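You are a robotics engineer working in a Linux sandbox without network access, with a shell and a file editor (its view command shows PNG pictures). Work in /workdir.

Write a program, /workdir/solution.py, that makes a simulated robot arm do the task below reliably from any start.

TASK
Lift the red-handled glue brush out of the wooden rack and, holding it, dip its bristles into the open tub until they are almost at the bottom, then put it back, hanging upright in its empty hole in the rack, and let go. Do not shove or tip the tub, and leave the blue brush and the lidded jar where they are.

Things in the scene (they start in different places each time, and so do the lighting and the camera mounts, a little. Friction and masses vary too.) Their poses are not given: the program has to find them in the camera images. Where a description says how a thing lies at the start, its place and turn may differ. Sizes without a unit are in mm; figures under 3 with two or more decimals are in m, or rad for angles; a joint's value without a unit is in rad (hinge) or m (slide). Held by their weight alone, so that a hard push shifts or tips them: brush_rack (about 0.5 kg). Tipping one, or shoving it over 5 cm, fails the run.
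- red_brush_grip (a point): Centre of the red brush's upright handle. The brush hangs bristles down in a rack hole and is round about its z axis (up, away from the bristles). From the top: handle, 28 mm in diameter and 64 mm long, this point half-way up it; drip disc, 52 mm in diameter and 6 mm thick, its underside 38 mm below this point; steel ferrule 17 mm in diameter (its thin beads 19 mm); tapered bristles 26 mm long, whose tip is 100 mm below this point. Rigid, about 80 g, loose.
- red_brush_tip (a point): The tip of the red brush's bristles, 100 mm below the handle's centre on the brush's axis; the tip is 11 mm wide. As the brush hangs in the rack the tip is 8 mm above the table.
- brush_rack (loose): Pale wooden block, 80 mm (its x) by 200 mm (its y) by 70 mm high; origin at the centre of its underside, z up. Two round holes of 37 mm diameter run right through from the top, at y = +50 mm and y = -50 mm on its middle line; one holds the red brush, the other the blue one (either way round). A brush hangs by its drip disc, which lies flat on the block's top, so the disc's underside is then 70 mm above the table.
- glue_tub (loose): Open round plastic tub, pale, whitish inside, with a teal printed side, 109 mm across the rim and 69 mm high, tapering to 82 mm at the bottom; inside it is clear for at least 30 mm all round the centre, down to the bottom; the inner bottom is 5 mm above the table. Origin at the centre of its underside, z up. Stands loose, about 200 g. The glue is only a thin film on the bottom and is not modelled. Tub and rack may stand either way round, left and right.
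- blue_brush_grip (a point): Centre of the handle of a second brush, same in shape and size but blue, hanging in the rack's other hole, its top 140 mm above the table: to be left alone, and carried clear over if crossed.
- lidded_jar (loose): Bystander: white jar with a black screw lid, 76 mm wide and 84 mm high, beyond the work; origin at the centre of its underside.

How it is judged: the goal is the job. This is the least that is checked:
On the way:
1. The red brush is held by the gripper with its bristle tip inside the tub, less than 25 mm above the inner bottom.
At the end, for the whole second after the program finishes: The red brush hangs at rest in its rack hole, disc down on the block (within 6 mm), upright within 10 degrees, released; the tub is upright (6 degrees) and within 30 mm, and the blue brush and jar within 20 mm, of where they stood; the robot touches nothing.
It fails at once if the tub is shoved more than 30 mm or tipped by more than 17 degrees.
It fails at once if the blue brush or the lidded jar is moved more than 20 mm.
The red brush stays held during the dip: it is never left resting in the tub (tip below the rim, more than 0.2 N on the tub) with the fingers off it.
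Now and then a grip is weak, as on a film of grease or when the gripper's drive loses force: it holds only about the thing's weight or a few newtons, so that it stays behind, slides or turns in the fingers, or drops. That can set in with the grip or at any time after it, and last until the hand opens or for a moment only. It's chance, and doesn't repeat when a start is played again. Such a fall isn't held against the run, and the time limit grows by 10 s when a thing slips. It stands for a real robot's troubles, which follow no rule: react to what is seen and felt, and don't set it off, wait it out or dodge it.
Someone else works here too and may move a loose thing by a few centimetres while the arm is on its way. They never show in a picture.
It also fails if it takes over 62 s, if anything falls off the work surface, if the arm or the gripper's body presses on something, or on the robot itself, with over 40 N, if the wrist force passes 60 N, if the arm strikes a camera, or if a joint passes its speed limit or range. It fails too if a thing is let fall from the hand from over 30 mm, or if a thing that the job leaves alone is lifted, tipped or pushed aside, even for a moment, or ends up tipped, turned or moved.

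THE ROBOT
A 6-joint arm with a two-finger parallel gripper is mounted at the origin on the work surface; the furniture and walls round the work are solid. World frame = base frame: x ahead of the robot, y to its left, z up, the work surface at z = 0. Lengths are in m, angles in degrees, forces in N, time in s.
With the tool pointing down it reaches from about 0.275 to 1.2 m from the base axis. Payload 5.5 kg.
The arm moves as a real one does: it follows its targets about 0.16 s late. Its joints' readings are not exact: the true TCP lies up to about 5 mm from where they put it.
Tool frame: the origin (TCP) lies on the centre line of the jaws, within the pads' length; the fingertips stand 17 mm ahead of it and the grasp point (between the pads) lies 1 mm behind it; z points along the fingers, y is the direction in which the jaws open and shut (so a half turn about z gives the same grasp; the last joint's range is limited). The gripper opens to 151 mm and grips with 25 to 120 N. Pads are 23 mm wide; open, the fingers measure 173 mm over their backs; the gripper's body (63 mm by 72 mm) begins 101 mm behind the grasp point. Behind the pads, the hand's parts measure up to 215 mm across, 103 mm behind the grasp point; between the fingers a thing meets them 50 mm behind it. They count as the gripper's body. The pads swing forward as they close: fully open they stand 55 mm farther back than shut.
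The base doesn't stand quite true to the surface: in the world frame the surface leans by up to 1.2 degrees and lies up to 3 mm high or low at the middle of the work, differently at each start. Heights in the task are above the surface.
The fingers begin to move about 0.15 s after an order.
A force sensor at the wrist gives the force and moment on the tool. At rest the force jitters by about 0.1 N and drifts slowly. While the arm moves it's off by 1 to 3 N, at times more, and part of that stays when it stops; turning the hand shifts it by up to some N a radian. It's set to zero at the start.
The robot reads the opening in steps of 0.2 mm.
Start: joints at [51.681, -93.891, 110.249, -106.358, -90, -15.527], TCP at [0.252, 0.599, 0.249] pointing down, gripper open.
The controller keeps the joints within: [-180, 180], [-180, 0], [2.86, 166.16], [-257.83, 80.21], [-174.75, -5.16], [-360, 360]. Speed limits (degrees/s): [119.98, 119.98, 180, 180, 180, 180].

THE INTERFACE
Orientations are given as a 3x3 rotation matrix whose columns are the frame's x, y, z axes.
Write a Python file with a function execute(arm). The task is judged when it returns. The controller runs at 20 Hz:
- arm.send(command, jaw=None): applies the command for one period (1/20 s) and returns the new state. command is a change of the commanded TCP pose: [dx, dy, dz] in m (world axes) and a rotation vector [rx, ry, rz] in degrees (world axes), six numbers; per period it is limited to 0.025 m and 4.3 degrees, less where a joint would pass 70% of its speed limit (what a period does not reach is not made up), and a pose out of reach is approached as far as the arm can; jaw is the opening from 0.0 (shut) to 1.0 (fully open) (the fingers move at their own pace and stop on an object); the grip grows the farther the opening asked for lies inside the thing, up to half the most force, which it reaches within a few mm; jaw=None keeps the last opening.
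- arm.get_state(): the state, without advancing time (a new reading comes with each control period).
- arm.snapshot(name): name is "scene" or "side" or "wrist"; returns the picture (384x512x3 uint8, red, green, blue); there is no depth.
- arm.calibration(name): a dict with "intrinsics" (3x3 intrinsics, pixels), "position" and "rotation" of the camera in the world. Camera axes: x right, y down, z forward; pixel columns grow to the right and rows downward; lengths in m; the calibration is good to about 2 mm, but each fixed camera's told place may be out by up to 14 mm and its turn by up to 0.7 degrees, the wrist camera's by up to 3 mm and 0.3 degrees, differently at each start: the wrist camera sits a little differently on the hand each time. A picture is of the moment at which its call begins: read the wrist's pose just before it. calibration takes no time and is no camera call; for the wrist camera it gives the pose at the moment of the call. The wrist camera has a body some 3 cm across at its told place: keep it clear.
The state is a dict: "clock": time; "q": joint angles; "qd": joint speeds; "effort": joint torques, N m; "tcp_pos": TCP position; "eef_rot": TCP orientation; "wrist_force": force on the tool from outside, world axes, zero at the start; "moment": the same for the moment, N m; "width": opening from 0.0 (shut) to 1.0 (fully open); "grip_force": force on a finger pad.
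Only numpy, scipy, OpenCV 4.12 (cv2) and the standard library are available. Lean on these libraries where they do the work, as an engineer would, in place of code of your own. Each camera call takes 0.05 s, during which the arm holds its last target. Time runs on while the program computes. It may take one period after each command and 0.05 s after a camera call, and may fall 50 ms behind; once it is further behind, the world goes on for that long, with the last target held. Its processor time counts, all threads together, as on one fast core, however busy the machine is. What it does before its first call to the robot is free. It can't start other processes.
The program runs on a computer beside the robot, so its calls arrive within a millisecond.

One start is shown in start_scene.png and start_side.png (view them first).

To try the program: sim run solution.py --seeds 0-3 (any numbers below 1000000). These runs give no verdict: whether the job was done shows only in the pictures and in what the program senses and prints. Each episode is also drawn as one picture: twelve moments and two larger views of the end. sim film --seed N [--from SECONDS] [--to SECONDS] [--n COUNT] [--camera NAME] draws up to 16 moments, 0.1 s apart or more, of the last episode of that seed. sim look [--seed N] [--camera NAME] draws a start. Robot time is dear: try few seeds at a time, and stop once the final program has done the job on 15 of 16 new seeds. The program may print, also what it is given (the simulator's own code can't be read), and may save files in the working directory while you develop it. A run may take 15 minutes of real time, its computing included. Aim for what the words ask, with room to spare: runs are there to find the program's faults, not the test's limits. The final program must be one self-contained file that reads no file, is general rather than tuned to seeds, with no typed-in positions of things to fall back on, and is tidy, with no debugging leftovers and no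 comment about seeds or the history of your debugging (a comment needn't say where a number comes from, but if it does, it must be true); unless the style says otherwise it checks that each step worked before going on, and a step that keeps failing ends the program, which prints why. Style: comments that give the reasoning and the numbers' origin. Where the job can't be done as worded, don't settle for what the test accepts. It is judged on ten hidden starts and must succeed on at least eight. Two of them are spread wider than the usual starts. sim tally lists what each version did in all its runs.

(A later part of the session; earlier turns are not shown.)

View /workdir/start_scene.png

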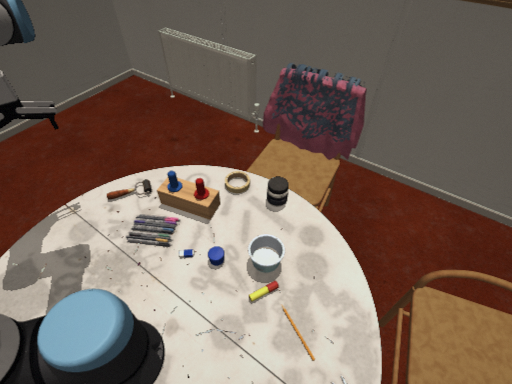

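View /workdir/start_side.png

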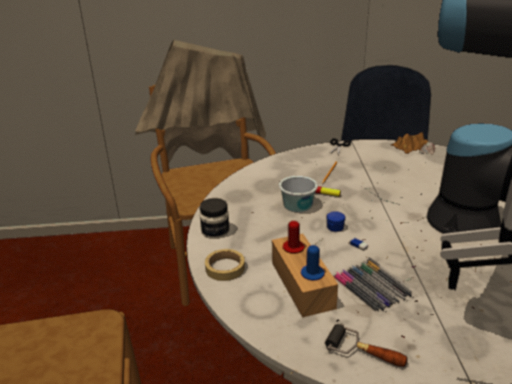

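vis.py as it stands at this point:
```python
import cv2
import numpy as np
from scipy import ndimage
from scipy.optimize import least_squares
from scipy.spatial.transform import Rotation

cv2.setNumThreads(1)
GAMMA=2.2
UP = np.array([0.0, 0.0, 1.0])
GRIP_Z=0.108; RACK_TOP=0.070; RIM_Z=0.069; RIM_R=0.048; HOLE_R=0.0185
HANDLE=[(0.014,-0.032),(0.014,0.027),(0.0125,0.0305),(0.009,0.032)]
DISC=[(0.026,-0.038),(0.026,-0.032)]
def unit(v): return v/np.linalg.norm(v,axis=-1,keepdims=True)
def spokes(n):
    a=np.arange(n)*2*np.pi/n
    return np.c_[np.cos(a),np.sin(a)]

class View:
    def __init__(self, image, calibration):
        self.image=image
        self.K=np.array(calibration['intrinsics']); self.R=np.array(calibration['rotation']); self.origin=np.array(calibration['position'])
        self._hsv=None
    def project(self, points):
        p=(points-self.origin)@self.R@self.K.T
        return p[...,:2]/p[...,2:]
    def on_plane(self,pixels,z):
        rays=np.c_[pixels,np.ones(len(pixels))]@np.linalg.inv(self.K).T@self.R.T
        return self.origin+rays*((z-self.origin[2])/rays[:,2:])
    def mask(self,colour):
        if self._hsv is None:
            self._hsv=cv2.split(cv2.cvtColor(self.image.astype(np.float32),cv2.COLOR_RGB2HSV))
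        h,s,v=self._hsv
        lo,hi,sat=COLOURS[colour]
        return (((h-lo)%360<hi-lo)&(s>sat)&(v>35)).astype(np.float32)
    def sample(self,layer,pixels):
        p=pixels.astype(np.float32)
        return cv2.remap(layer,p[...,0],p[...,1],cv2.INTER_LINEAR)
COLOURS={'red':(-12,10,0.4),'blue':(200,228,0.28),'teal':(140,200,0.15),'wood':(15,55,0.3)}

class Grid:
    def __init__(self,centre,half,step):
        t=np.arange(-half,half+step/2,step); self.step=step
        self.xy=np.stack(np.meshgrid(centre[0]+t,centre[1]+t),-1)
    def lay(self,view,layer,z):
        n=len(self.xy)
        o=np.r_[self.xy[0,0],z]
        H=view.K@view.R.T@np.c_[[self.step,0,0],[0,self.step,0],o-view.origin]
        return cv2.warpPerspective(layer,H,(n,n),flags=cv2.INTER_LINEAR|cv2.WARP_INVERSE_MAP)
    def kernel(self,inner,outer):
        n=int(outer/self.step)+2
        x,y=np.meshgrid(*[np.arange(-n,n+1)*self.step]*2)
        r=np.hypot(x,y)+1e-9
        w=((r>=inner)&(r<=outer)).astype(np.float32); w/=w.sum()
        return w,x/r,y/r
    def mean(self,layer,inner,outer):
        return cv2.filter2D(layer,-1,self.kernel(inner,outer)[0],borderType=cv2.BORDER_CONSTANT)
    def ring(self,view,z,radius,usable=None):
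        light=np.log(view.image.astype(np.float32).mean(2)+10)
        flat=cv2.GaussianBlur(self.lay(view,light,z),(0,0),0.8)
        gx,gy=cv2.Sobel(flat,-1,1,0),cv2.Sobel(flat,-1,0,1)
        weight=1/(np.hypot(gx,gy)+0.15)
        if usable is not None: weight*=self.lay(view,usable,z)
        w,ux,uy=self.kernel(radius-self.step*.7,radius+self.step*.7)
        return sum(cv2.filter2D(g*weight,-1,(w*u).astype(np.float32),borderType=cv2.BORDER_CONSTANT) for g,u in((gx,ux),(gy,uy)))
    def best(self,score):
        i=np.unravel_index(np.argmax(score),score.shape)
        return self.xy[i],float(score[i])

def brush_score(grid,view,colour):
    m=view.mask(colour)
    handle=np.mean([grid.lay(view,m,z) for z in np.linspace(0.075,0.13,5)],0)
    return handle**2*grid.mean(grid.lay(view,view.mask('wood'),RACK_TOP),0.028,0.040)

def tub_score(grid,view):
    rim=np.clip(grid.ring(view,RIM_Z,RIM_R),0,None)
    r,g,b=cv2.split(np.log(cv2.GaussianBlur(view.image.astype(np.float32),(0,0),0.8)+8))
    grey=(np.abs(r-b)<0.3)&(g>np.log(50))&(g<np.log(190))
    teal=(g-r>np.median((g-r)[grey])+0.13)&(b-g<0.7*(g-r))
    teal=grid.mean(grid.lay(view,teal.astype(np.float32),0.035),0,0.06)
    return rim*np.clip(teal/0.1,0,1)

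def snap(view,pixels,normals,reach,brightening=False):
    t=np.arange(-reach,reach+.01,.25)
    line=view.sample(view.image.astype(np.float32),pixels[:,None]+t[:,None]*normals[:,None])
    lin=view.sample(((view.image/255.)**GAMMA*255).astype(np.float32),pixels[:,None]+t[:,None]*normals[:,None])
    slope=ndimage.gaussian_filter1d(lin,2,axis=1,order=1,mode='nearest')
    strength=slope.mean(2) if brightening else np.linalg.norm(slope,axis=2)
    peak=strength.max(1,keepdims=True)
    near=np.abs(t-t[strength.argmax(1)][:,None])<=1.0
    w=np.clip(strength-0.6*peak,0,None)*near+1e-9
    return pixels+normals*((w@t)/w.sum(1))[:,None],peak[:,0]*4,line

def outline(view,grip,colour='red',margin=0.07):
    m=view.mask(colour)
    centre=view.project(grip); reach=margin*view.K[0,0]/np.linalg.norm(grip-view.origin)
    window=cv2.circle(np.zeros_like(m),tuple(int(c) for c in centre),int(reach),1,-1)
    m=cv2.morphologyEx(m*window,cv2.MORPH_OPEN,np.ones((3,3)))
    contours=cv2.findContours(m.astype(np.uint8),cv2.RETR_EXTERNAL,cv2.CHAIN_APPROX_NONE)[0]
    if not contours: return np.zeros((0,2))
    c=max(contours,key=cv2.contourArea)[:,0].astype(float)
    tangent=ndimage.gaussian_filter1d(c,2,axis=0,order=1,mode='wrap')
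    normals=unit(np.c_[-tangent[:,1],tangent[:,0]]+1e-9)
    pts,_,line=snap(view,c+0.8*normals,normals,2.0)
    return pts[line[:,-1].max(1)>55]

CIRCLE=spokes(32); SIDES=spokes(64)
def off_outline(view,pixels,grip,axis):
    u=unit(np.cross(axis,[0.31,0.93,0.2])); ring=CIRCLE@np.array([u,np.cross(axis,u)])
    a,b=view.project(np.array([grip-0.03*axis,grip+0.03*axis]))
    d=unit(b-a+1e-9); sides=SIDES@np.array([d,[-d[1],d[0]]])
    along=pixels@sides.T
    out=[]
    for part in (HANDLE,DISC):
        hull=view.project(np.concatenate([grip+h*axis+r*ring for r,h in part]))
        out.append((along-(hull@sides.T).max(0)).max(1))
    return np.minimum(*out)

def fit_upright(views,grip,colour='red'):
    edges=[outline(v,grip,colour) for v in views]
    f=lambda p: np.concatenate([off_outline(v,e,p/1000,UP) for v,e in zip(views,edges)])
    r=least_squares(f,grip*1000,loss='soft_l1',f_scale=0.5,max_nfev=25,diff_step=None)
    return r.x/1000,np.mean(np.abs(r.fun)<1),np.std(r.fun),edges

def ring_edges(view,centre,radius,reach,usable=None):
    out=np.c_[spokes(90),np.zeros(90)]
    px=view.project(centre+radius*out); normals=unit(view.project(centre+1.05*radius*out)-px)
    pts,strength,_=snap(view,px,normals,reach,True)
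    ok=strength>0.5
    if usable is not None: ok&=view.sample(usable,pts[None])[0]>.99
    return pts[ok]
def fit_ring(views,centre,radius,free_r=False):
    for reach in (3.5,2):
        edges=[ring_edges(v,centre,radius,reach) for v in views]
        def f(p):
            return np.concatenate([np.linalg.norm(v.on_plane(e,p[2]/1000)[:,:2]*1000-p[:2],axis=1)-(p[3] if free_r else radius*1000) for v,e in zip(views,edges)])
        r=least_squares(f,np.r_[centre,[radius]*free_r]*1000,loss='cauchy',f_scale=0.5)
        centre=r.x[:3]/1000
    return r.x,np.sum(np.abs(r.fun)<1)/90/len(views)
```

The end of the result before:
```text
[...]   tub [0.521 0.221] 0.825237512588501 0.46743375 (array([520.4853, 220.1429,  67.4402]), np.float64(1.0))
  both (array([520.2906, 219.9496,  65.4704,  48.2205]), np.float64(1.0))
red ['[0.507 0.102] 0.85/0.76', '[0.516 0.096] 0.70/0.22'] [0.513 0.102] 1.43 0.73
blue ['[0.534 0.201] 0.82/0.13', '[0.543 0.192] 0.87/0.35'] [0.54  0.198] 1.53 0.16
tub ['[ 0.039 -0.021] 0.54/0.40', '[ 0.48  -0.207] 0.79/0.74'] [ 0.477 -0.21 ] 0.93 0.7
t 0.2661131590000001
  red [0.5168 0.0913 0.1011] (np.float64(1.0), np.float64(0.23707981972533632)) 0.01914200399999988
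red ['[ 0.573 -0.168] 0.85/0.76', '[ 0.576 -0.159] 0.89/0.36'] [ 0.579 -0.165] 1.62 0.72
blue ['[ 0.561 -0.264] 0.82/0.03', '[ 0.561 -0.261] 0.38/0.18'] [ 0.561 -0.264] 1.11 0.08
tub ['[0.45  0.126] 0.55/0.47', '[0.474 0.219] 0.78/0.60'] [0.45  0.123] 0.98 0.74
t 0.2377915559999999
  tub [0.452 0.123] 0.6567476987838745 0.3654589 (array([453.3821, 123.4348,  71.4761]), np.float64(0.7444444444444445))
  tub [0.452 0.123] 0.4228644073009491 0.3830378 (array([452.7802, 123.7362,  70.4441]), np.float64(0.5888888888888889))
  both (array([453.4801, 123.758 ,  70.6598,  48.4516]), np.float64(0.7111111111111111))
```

```bash
cd /workdir; python3 - <<'E'
s=open('vis.py').read()
s=s.replace("""    teal=grid.mean(grid.lay(view,teal.astype(np.float32),0.035),0,0.06)
    return rim*np.clip(teal/0.1,0,1)""","""    teal=grid.lay(view,teal.astype(np.float32),RIM_Z)
    return rim*np.clip(grid.mean(teal,0.055,0.09)/0.06,0,1)*(1-grid.mean(teal,0,0.04))""")
open('vis.py','w').write(s)
E
python3 t.py | grep ^tub
cat > rec.py <<'E'

# ---- recording harness (development only)
import pickle as _p, time as _t, traceback as _tb
class _Rec:
    def __init__(s,arm): s.arm=arm; s.log=[]; s.shots=[]
    def send(s,c,jaw=None):
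        st=s.arm.send(c,jaw); s.log.append((st,np.array(c),jaw)); return st
    def get_state(s): return s.arm.get_state()
    def calibration(s,n): return s.arm.calibration(n)
    def snapshot(s,n):
        c=s.arm.calibration(n); st=s.arm.get_state(); im=s.arm.snapshot(n); s.shots.append((n,c,im,st)); return im
_execute=execute
def execute(arm):
    np.set_printoptions(precision=4,suppress=True,linewidth=200)
    r=_Rec(arm)
    try: _execute(r)
    except Exception: print(_tb.format_exc())
    finally:
        name=f'/workdir/d/r_{_t.time_ns()//1000%10**10}.pkl'; print(name)
        _p.dump((r.shots,r.log),open(name,'wb'))
E
cat > body1.py <<'E'
def down(yaw):
    c,s=np.cos(yaw),np.sin(yaw)
    return np.array([[c,s,0],[s,-c,0],[0,0,-1.]])
class Robot:
    def __init__(self,arm):
        self.arm=arm; s=arm.get_state(); self.pos=np.array(s['tcp_pos']); self.rot=np.array(s['eef_rot']); self.jaw=1.0
    def look(self,n='wrist'):
        c=self.arm.calibration(n); return View(self.arm.snapshot(n),c)
    def step(self,p,R):
        s=self.arm.send(np.r_[p-self.pos,Rotation.from_matrix(R@self.rot.T).as_rotvec(degrees=True)],self.jaw); self.pos,self.rot=p,R; return s
    def wait(self,t):
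        for _ in range(round(t*20)): s=self.step(self.pos,self.rot)
        return s
    def move(self,p,R=None,speed=.4,snap=False):
        R=self.rot if R is None else R; p0,R0=self.pos,self.rot; rv=Rotation.from_matrix(R@R0.T).as_rotvec(); d=np.linalg.norm(p-p0)
        T=max(1.57*d/speed,np.sqrt(4.93*d/1.2),1.57*np.linalg.norm(rv)/1.2,.1); n=int(np.ceil(T*(10 if snap else 20)))
        for u in (1-np.cos(np.pi*np.arange(1,n+1)/n))/2:
            self.step(p0+u*(p-p0),Rotation.from_rotvec(u*rv).as_matrix()@R0)
            if snap: self.look()
        self.wait(.35)
def execute(arm):
    r=Robot(arm); V=[r.look('scene'),r.look('side')]; g=Grid((0.6,0),0.6,0.003); res={}
    for name in ('red','blue','tub'):
        S=[tub_score(g,v) if name=='tub' else brush_score(g,v,name) for v in V]
        res[name]=g.best(sum(ndimage.gaussian_filter(ndimage.maximum_filter(s,9),3) for s in S))[0]
    print(res); d=res['red']-res['blue']; d=d*np.sign(d[1]); R=down(np.arctan2(d[1],d[0])); X=R[:,0]
    r.jaw=.45
    r.move(np.r_[res['red'],.2]-.084*X,R); v1=r.look()
    g=Grid(res['red'],.1,.002); p,b=g.best(brush_score(g,v1,'red')); a=fit_upright([v1],np.r_[p,GRIP_Z]); print(p,b,a[:3])
    r.move(a[0]+.07*UP); v2=r.look(); print(fit_upright([v2],a[0])[:3]); a=fit_upright([v1,v2],a[0]); print(a[:3]); grip=a[0]
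    r.move(grip,speed=.1); v3=r.look(); print(fit_upright([v3],grip)[:3]);print(fit_upright([v1,v2,v3],grip)[:3])
    r.jaw=.1; r.wait(1.); r.look()
    r.move(grip+.15*UP,speed=.15,snap=True); r.look('scene'); r.look('side')
    r.move(np.r_[res['tub'],.26]-.084*X); v1=r.look()
    g=Grid(res['tub'],.1,.002); p,b=g.best(g.ring(v1,RIM_Z,RIM_R)); t=fit_ring([v1],np.r_[p,RIM_Z],RIM_R); print(b,t); t=t[0]/1000
    r.move(np.r_[t[:2],.26]); r.look(); r.move(np.r_[t[:2],.19]); r.look(); r.move(t+(.046)*UP,speed=.08); r.look(); r.look('scene'); r.look('side')
    r.move(np.r_[t[:2],.26],speed=.15,snap=True)
    r.move(grip+.15*UP-.06*X); r.look(); r.move(grip+.15*UP); r.look(); r.move(grip+.08*UP); r.look()
    r.move(grip+.005*UP,speed=.06); f0=arm.get_state()['wrist_force'][2]
    for k in range(24):
        s=r.step(r.pos-.0005*UP,r.rot)
        if s['wrist_force'][2]-f0>3: break
    r.step(s['tcp_pos'].copy(),r.rot); r.wait(.3); r.jaw=.45; r.wait(.7); r.move(grip+.09*UP,speed=.15); r.look()
E
cat vis.py body1.py rec.py > p2.py; sim run p2.py --seeds 0-2
```

```text
tub ['[ 0.054 -0.024] 0.46/0.33', '[0.531 0.273] 0.56/0.43'] [0.531 0.273] 0.71 0.44
tub ['[ 0.594 -0.081] 0.60/0.46', '[0.546 0.045] 0.59/0.33'] [0.546 0.048] 0.56 0.51
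tub ['[ 0.528 -0.153] 0.50/0.45', '[ 0.525 -0.126] 0.62/0.39'] [ 0.528 -0.132] 0.63 0.43
tub ['[0.513 0.222] 0.52/0.48', '[0.516 0.216] 0.61/0.50'] [0.513 0.219] 0.92 0.47
tub ['[ 0.036 -0.042] 0.50/0.49', '[ 0.48  -0.207] 0.79/0.31'] [ 0.477 -0.207] 0.95 0.48
tub ['[0.45  0.126] 0.55/0.44', '[0.45  0.123] 0.60/0.26'] [0.45  0.123] 0.98 0.43
seed 0: ran (25.75 s, 0.1 s of it while the program computed)
  peaks (forces smoothed over 0.04 s; joint_speed as a share of its limit): {'wrist_N': 12.07, 'joint_speed': 0.43}
  printed:
    {'red': array([0.504, 0.09 ]), 'blue': array([ 0.462, -0.006]), 'tub': array([ 0.525, -0.138])}
    [0.504 0.076] 0.9971608519554138 (array([0.5052, 0.0766, 0.1124]), np.float64(1.0), np.float64(0.20128030826302937))
    (array([0.5051, 0.076 , 0.1077]), np.float64(0.9477611940298507), np.float64(0.4774789913013761))
    (array([0.5053, 0.0766, 0.11  ]), np.float64(0.9575289575289575), np.float64(0.4126457730598036))
    (array([0.5052, 0.0756, 0.1095]), np.float64(0.967741935483871), np.float64(0.4542391066042843))
    (array([0.5053, 0.0764, 0.1107]), np.float64(0.9415730337078652), np.float64(0.48273674663215344))
    0.9087642431259155 (array([ 526.512 , -159.3428,   73.0365]), np.float64(1.0))
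    /workdir/d/r_4892297576.pkl
seed 1: stopped at 4.98 s: the force at the wrist passed 60 N (4.98 s, 0.11 s of it while the program computed)
  peaks (forces smoothed over 0.04 s; joint_speed as a share of its limit): {'wrist_N': 76.77, 'joint_speed': 0.42}
  printed:
    {'red': array([ 0.564, -0.186]), 'blue': array([ 0.528, -0.09 ]), 'tub': array([0.531, 0.273])}
    [ 0.57  -0.172] 0.5939357876777649 (array([ 0.5876, -0.1792, -0.1472]), np.float64(0.3157894736842105), np.float64(3.2015595920444846))
    /workdir/d/r_4830714418.pkl
seed 2: ran (26.51 s, 0.11 s of it while the program computed)
  peaks (forces smoothed over 0.04 s; joint_speed as a share of its limit): {'wrist_N': 10.53, 'joint_speed': 0.4}
  printed:
    {'red': array([0.504, 0.177]), 'blue': array([0.534, 0.276]), 'tub': array([ 0.594, -0.081])}
    [0.502 0.157] 0.9997543096542358 (array([0.5019, 0.1561, 0.1103]), np.float64(1.0), np.float64(0.31165318807127745))
    (array([0.5014, 0.156 , 0.1072]), np.float64(0.8778625954198473), np.float64(0.5255708974355819))
    (array([0.5017, 0.1561, 0.1086]), np.float64(0.9291338582677166), np.float64(0.5201233863792343))
    (array([0.5009, 0.1555, 0.1068]), np.float64(1.0), np.float64(0.3300681914645282))
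    (array([0.5013, 0.156 , 0.1079]), np.float64(0.9227272727272727), np.float64(0.527765861683956))
    0.908227801322937 (array([ 604.2434, -101.2157,   68.9567]), np.float64(1.0))
    /workdir/d/r_4907683885.pkl
seed 0 drawn, picture: /workdir/pics/film_10_0.png
seed 1 drawn, picture: /workdir/pics/film_10_1.png
seed 2 drawn, picture: /workdir/pics/film_10_2.png
3 run
```

```bash
cd /workdir; cat > show.py <<'E'
import sys,pickle,cv2,numpy as np
shots,log=pickle.load(open(sys.argv[1],'rb'))
idx=[int(i) for i in sys.argv[2].split(',')] if len(sys.argv)>2 else range(len(shots))
T=[]
for i in idx:
    n,c,im,st=shots[i]; im=im[:,:,::-1].copy(); cv2.putText(im,f"{i} t={st['clock']:.2f} z={st['tcp_pos'][2]:.3f} w={st['width']*151:.1f} g={st['grip_force']:.0f}",(5,375),0,.6,(0,255,0),2); T.append(im)
while len(T)%4: T.append(T[0]*0)
cv2.imwrite(sys.argv[3] if len(sys.argv)>3 else 'm.png',np.vstack([np.hstack(T[i:i+4]) for i in range(0,len(T),4)])); print(len(shots))
E
python3 show.py d/r_4830714418.pkl 0,1,2 m2.png; python3 - <<'E'
import pickle,numpy as np
shots,log=pickle.load(open('/workdir/d/r_4892297576.pkl','rb'))
for i,(n,c,im,st) in enumerate(shots): print(i,n,round(st['clock'],2),st['tcp_pos'].round(3),end=' | ')
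print()
for st,c,j in log:
    if 4.8<st['clock']<8 or st['clock']>22.0: print(round(st['clock'],2),st['tcp_pos'].round(4),st['wrist_force'].round(1),round(st['width']*151,1),round(st['grip_force'],1),j)
E
```

View /workdir/m2.png

```text
3
0 scene 0.0 [0.252 0.599 0.249] | 1 side 0.05 [0.252 0.599 0.249] | 2 wrist 3.05 [0.47  0.013 0.2  ] | 3 wrist 4.05 [0.505 0.077 0.182] | 4 wrist 5.6 [0.505 0.077 0.11 ] | 5 wrist 6.65 [0.506 0.076 0.11 ] | 6 wrist 6.75 [0.506 0.076 0.11 ] | 7 wrist 6.85 [0.505 0.077 0.111] | 8 wrist 6.95 [0.505 0.077 0.113] | 9 wrist 7.05 [0.505 0.077 0.118] | 10 wrist 7.15 [0.505 0.077 0.126] | 11 wrist 7.25 [0.505 0.077 0.136] | 12 wrist 7.35 [0.505 0.077 0.147] | 13 wrist 7.45 [0.505 0.077 0.16 ] | 14 wrist 7.55 [0.505 0.077 0.175] | 15 wrist 7.65 [0.505 0.077 0.189] | 16 wrist 7.75 [0.505 0.077 0.203] | 17 wrist 7.85 [0.505 0.077 0.217] | 18 wrist 7.95 [0.505 0.077 0.229] | 19 wrist 8.05 [0.505 0.077 0.24 ] | 20 wrist 8.15 [0.505 0.077 0.249] | 21 wrist 8.25 [0.505 0.077 0.255] | 22 scene 8.65 [0.505 0.077 0.26 ] | 23 side 8.7 [0.505 0.077 0.26 ] | 24 wrist 10.25 [ 0.491 -0.215  0.26 ] | 25 wrist 11.2 [ 0.526 -0.159  0.26 ] | 26 wrist 12.15 [ 0.526 -0.159  0.19 ] | 27 wrist 13.95 [ 0.526 -0.159  0.119] | 28 scene 14.0 [ 0.526 -0.159  0.119] | 29 side 14.05 [ 0.526 -0.159  0.119] | 30 wrist 14.15 [ 0.526 -0.159  0.119] | 31 wrist 14.25 [ 0.526 -0.159  0.12 ] | 32 wrist 14.35 [ 0.526 -0.159  0.122] | 33 wrist 14.45 [ 0.526 -0.159  0.128] | 34 wrist 14.55 [ 0.526 -0.159  0.136] | 35 wrist 14.65 [ 0.527 -0.159  0.146] | 36 wrist 14.75 [ 0.527 -0.159  0.158] | 37 wrist 14.85 [ 0.527 -0.159  0.172] | 38 wrist 14.95 [ 0.527 -0.159  0.186] | 39 wrist 15.05 [ 0.527 -0.159  0.201] | 40 wrist 15.15 [ 0.527 -0.159  0.215] | 41 wrist 15.25 [ 0.527 -0.159  0.228] | 42 wrist 15.35 [ 0.527 -0.159  0.239] | 43 wrist 15.45 [ 0.527 -0.159  0.248] | 44 wrist 15.55 [ 0.527 -0.159  0.254] | 45 wrist 17.2 [0.481 0.021 0.26 ] | 46 wrist 18.1 [0.505 0.076 0.26 ] |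 47 wrist 19.05 [0.505 0.077 0.19 ] | 48 wrist 24.4 [0.505 0.077 0.2  ] | 
4.85 [0.5053 0.0766 0.1434] [ 0.  -0.5 -0.4] 67.9 0.0 0.45
4.9 [0.5053 0.0766 0.1386] [ 0.2 -0.2  0. ] 67.9 0.0 0.45
4.95 [0.5053 0.0766 0.134 ] [ 0.1  0.2 -0.4] 67.9 0.0 0.45
5.0 [0.5053 0.0766 0.1296] [ 0.2 -0.2 -0.4] 67.9 0.0 0.45
5.05 [0.5053 0.0766 0.1255] [-0.  -0.1 -0.4] 67.9 0.0 0.45
5.1 [0.5052 0.0766 0.1218] [-0.8  0.3 -1. ] 67.9 0.0 0.45
5.15 [0.5052 0.0766 0.1185] [-1.2 -0.3 -1. ] 67.9 0.0 0.45
5.2 [0.5052 0.0766 0.1159] [-0.2 -0.5 -0.7] 67.9 0.0 0.45
5.25 [0.5052 0.0766 0.1137] [-0.1 -0.7 -0.4] 67.9 0.0 0.45
5.3 [0.5051 0.0766 0.1121] [ 0.3  0.1 -0.8] 67.9 0.0 0.45
5.35 [0.5051 0.0766 0.1111] [-0.   0.4 -0.3] 67.9 0.0 0.45
5.4 [0.5052 0.0766 0.1105] [-0.2  0.5 -0.5] 67.9 0.0 0.45
5.45 [0.5052 0.0766 0.1102] [-0.1  0.1 -0.1] 67.9 0.0 0.45
5.5 [0.5052 0.0766 0.1101] [-0.2  0.1 -0.2] 67.9 0.0 0.45
5.55 [0.5052 0.0766 0.11  ] [-0.   0.1  0.1] 67.9 0.0 0.45
5.6 [0.5053 0.0766 0.11  ] [-0.1 -0.  -0.1] 67.9 0.0 0.45
5.7 [0.5053 0.0766 0.11  ] [-0.2  0.2 -0.1] 67.9 0.0 0.1
5.75 [0.5053 0.0766 0.11  ] [-0.1  0.1 -0.2] 67.9 0.0 0.1
5.8 [0.5053 0.0766 0.11  ] [-0.1  0.1 -0.2] 67.9 0.0 0.1
5.85 [0.5053 0.0766 0.11  ] [-0.1  0.1 -0.3] 61.6 0.0 0.1
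5.9 [0.5053 0.0766 0.11  ] [-0.   0.1 -0.2] 53.6 0.0 0.1
5.95 [0.5053 0.0766 0.11  ] [ 0.   0.1 -0.3] 45.5 0.0 0.1
6.0 [0.5053 0.0766 0.11  ] [ 0.1  0.1 -0.1] 37.7 0.0 0.1
6.05 [0.5053 0.0766 0.11  ] [-0.1  0.  -0.1] 29.6 0.0 0.1
6.1 [0.5057 0.0765 0.1105] [0.8 0.4 2.1] 24.9 59.9 0.1
6.15 [0.5057 0.0765 0.1104] [0.1 0.2 4.8] 24.9 60.5 0.1
6.2 [0.5057 0.0765 0.1104] [0.  0.3 5. ] 24.9 60.5 0.1
6.25 [0.5057 0.0765 0.1104] [-0.   0.3  5. ] 24.9 60.5 0.1
6.3 [0.5058 0.0765 0.1104] [-0.   0.3  5. ] 24.9 60.5 0.1
6.35 [0.5057 0.0765 0.1104] [0.  0.4 5.1] 24.9 60.5 0.1
6.4 [0.5057 0.0765 0.1104] [-0.   0.2  4.9] 24.9 60.5 0.1
6.45 [0.5057 0.0765 0.1104] [-0.   0.3  5. ] 24.9 60.5 0.1
6.5 [0.5057 0.0765 0.1104] [0.1 0.4 5. ] 24.9 60.5 0.1
6.55 [0.5057 0.0765 0.1104] [0.1 0.3 5. ] 24.9 60.5 0.1
6.6 [0.5057 0.0765 0.1104] [0.  0.2 5. ] 24.9 60.5 0.1
6.65 [0.5057 0.0765 0.1104] [-0.   0.3  4.8] 24.9 60.5 0.1
6.75 [0.5057 0.0765 0.1104] [0.4 0.3 4.4] 24.9 60.5 0.1
6.85 [0.5053 0.0766 0.1107] [ 0.1  0.3 -1.4] 24.9 60.0 0.1
6.95 [0.5051 0.0766 0.1132] [-0.2  0.1 -0.8] 24.9 60.0 0.1
7.05 [0.5051 0.0766 0.1182] [ 0.1 -0.2 -0.6] 24.9 60.0 0.1
7.15 [0.5052 0.0766 0.1258] [0.5 0.5 0. ] 24.9 60.0 0.1
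7.25 [0.5053 0.0766 0.1356] [ 0.2  0.2 -1.5] 24.9 60.0 0.1
7.35 [0.5053 0.0765 0.1473] [0.9 0.  0.1] 24.9 60.0 0.1
7.45 [0.5054 0.0765 0.1605] [ 0.2  0.8 -0.4] 24.9 60.1 0.1
7.55 [0.5054 0.0765 0.1745] [ 0.9  0.5 -0.4] 24.9 60.1 0.1
7.65 [0.5055 0.0765 0.189 ] [-0.2 -0.3 -0.2] 24.9 60.1 0.1
7.75 [0.5055 0.0765 0.2034] [-0.2  0.2  0.4] 24.9 60.1 0.1
7.85 [0.5055 0.0765 0.217 ] [0.8 0.3 0.5] 24.9 60.1 0.1
7.95 [0.5055 0.0765 0.2294] [-0.4  0.3  0.5] 24.9 60.1 0.1
22.05 [0.5052 0.0766 0.1104] [-4.2  0.9 10. ] 24.9 61.4 0.1
22.1 [0.5056 0.0765 0.1104] [-3.8  0.6 14.5] 24.9 61.8 0.1
22.15 [0.5058 0.0765 0.1104] [-2.3  0.6  8.8] 24.9 61.2 0.1
22.2 [0.5057 0.0765 0.1105] [0.7 0.2 2.3] 24.9 60.6 0.1
22.25 [0.5056 0.0765 0.1105] [0.2 0.1 1.5] 24.9 60.4 0.1
22.3 [0.5055 0.0765 0.1105] [0.3 0.4 1.1] 24.9 60.3 0.1
22.35 [0.5054 0.0765 0.1105] [0.2 0.4 0.8] 24.9 60.3 0.1
22.4 [0.5054 0.0765 0.1105] [0.2 0.4 0.8] 24.9 60.2 0.1
22.45 [0.5054 0.0765 0.1105] [0.2 0.4 0.8] 24.9 60.2 0.45
22.5 [0.5054 0.0765 0.1105] [0.2 0.4 0.7] 24.9 60.2 0.45
22.55 [0.5053 0.0765 0.1105] [0.2 0.3 0.6] 24.9 60.2 0.45
22.6 [0.5053 0.0766 0.1104] [-0.3  0.4  0.1] 31.4 0.0 0.45
22.65 [0.5052 0.0766 0.1104] [-0.2  0.3  0.1] 39.3 0.0 0.45
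22.7 [0.5052 0.0766 0.1104] [-0.2  0.4  0. ] 47.3 0.0 0.45
22.75 [0.5052 0.0766 0.1104] [-0.1  0.4  0.1] 55.3 0.0 0.45
22.8 [0.5052 0.0766 0.1104] [-0.1  0.4  0.2] 63.4 0.0 0.45
22.85 [0.5052 0.0766 0.1104] [-0.1  0.4 -0. ] 67.7 0.0 0.45
22.9 [0.5052 0.0766 0.1104] [-0.1  0.3  0. ] 67.9 0.0 0.45
22.95 [0.5052 0.0766 0.1104] [-0.1  0.4  0. ] 67.9 0.0 0.45
23.0 [0.5052 0.0766 0.1104] [-0.1  0.3  0. ] 67.9 0.0 0.45
23.05 [0.5052 0.0766 0.1104] [-0.2  0.3  0.1] 67.9 0.0 0.45
23.1 [0.5052 0.0766 0.1104] [-0.1  0.4 -0. ] 67.9 0.0 0.45
23.15 [0.5052 0.0766 0.1104] [-0.1  0.4 -0.1] 67.9 0.0 0.45
23.2 [0.5052 0.0766 0.1105] [-0.4  0.5 -0.2] 67.9 0.0 0.45
23.25 [0.5051 0.0766 0.111 ] [-0.2  0.3 -0.3] 67.9 0.0 0.45
23.3 [0.5051 0.0766 0.1122] [-0.1  0.4 -0.4] 67.9 0.0 0.45
23.35 [0.5051 0.0766 0.1143] [ 0.1  0.5 -0.8] 67.9 0.0 0.45
23.4 [0.505  0.0766 0.1173] [-0.1  0.2 -0.7] 67.9 0.0 0.45
23.45 [0.5051 0.0766 0.1214] [-0.6  0.4 -0.6] 67.9 0.0 0.45
23.5 [0.5051 0.0766 0.1263] [-0.4  1.  -1.2] 67.9 0.0 0.45
23.55 [0.5052 0.0766 0.132 ] [ 0.5  0.4 -0.6] 67.9 0.0 0.45
23.6 [0.5052 0.0766 0.1383] [ 0.6  0.1 -0.5] 67.9 0.0 0.45
23.65 [0.5053 0.0766 0.1451] [-0.7  0.  -0.6] 67.9 0.0 0.45
23.7 [0.5053 0.0765 0.1522] [-1.2  0.4 -0.1] 67.9 0.0 0.45
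23.75 [0.5054 0.0765 0.1593] [-0.6  0.7  0.2] 67.9 0.0 0.45
23.8 [0.5054 0.0765 0.1663] [ 0.6  0.7 -0.2] 67.9 0.0 0.45
23.85 [0.5055 0.0765 0.1731] [0.4 0.7 0.6] 67.9 0.0 0.45
23.9 [0.5055 0.0765 0.1793] [0.2 0.5 0.1] 67.9 0.0 0.45
23.95 [0.5055 0.0765 0.1849] [ 0.7 -0.1  0.2] 67.9 0.0 0.45
24.0 [0.5055 0.0765 0.1896] [-0.4 -0.1  0.6] 67.9 0.0 0.45
24.05 [0.5055 0.0765 0.1935] [-0.4  0.7  0.1] 67.9 0.0 0.45
24.1 [0.5055 0.0765 0.1963] [0.  0.6 0.7] 67.9 0.0 0.45
24.15 [0.5055 0.0765 0.198 ] [-0.1  0.5  0.8] 67.9 0.0 0.45
24.2 [0.5055 0.0765 0.199 ] [0.1 0.1 0.4] 67.9 0.0 0.45
24.25 [0.5054 0.0765 0.1995] [0.4 0.2 0.3] 67.9 0.0 0.45
24.3 [0.5054 0.0765 0.1997] [0.2 0.  0. ] 67.9 0.0 0.45
24.35 [0.5053 0.0765 0.1999] [ 0.2 -0.   0.1] 67.9 0.0 0.45
24.4 [0.5053 0.0766 0.1999] [ 0.1 -0.1  0.1] 67.9 0.0 0.45
```

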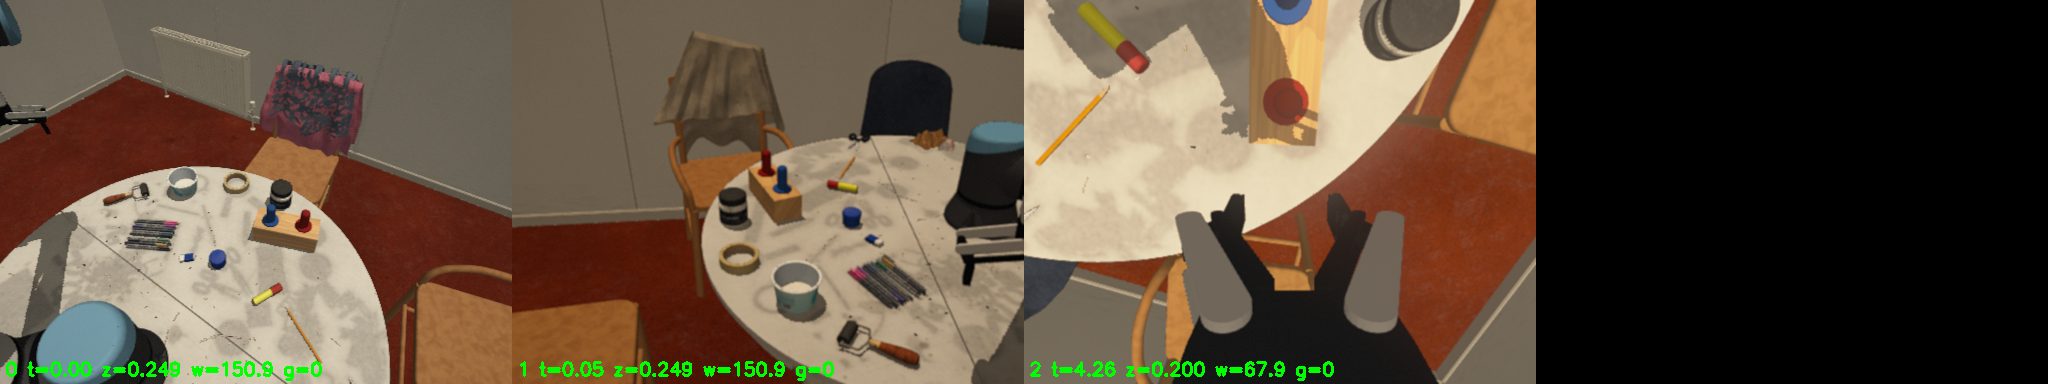

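```bash
cd /workdir; python3 show.py d/r_4892297576.pkl 3,4,5,21,24,25,26,27,45,46,47,48,22,23,28,29; cat > t3.py <<'E'
import pickle,glob,cv2,numpy as np
def wb(im):
    f=im.astype(np.float32); sub=f[::4,::4].reshape(-1,3); hi,lo=sub.max(1),sub.min(1)
    g=sub[(lo>0.65*hi)&(hi>60)&(hi<215)]
    w=np.median(g/g.mean(1,keepdims=True),0); return f/w,w,len(g)
ims=[pickle.load(open('d/r_4830714418.pkl','rb'))[0][k][2] for k in (0,1,2)]
for f in sorted(glob.glob('d/p1_*.pkl')):
    D=pickle.load(open(f,'rb'))[0]; ims+=[D[k][2] for k in (0,6)]
ims.append(pickle.load(open('d/r_4892297576.pkl','rb'))[0][26][2])
T=[]
for im in ims:
    f,w,n=wb(im); print(w,n); h,s,v=cv2.split(cv2.cvtColor(f,cv2.COLOR_RGB2HSV)); h=(h+180)%360-180
    o=cv2.applyColorMap(np.clip((h+10)*255/30,0,255).astype(np.uint8),cv2.COLORMAP_JET); o[(s<.3)|(v<35)|(h<-15)|(h>60)]=0; T.append(o)
T[0][:20]=cv2.applyColorMap(np.tile(np.linspace(0,255,512).astype(np.uint8),(20,1)),cv2.COLORMAP_JET)
cv2.imwrite('m2.png',np.vstack([np.hstack(T[i:i+4]) for i in range(0,16,4)]))
E
python3 t3.py
```

View /workdir/m.png

View /workdir/m2.png

```text
49
[1.0842105 1.020202  0.8955224] 7849
[1.1514084 1.0176678 0.8309353] 7830
[1.123867  1.0160428 0.8598131] 4391
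[1.0842105 1.020202  0.8955224] 7849
[1.1227808 1.015748  0.8612903] 4146
[1.0526316 1.0085106 0.9381818] 7164
[1.0869565 1.0160428 0.8966166] 7812
[1.040201  1.0106384 0.9484536] 7803
[1.0666667 1.016529  0.9160714] 7005
[1.0397111 1.0116279 0.9480519] 7351
[1.072072  1.0167785 0.909621 ] 2505
[1.0634328 1.0126354 0.924282 ] 6477
[1.082061  1.0163552 0.9015025] 4671
[1.0779221  1.0126582  0.90983605] 5483
[1.1064646 1.0204604 0.8724832] 3444
[1.0675676 1.0172414 0.9150579] 7272
```

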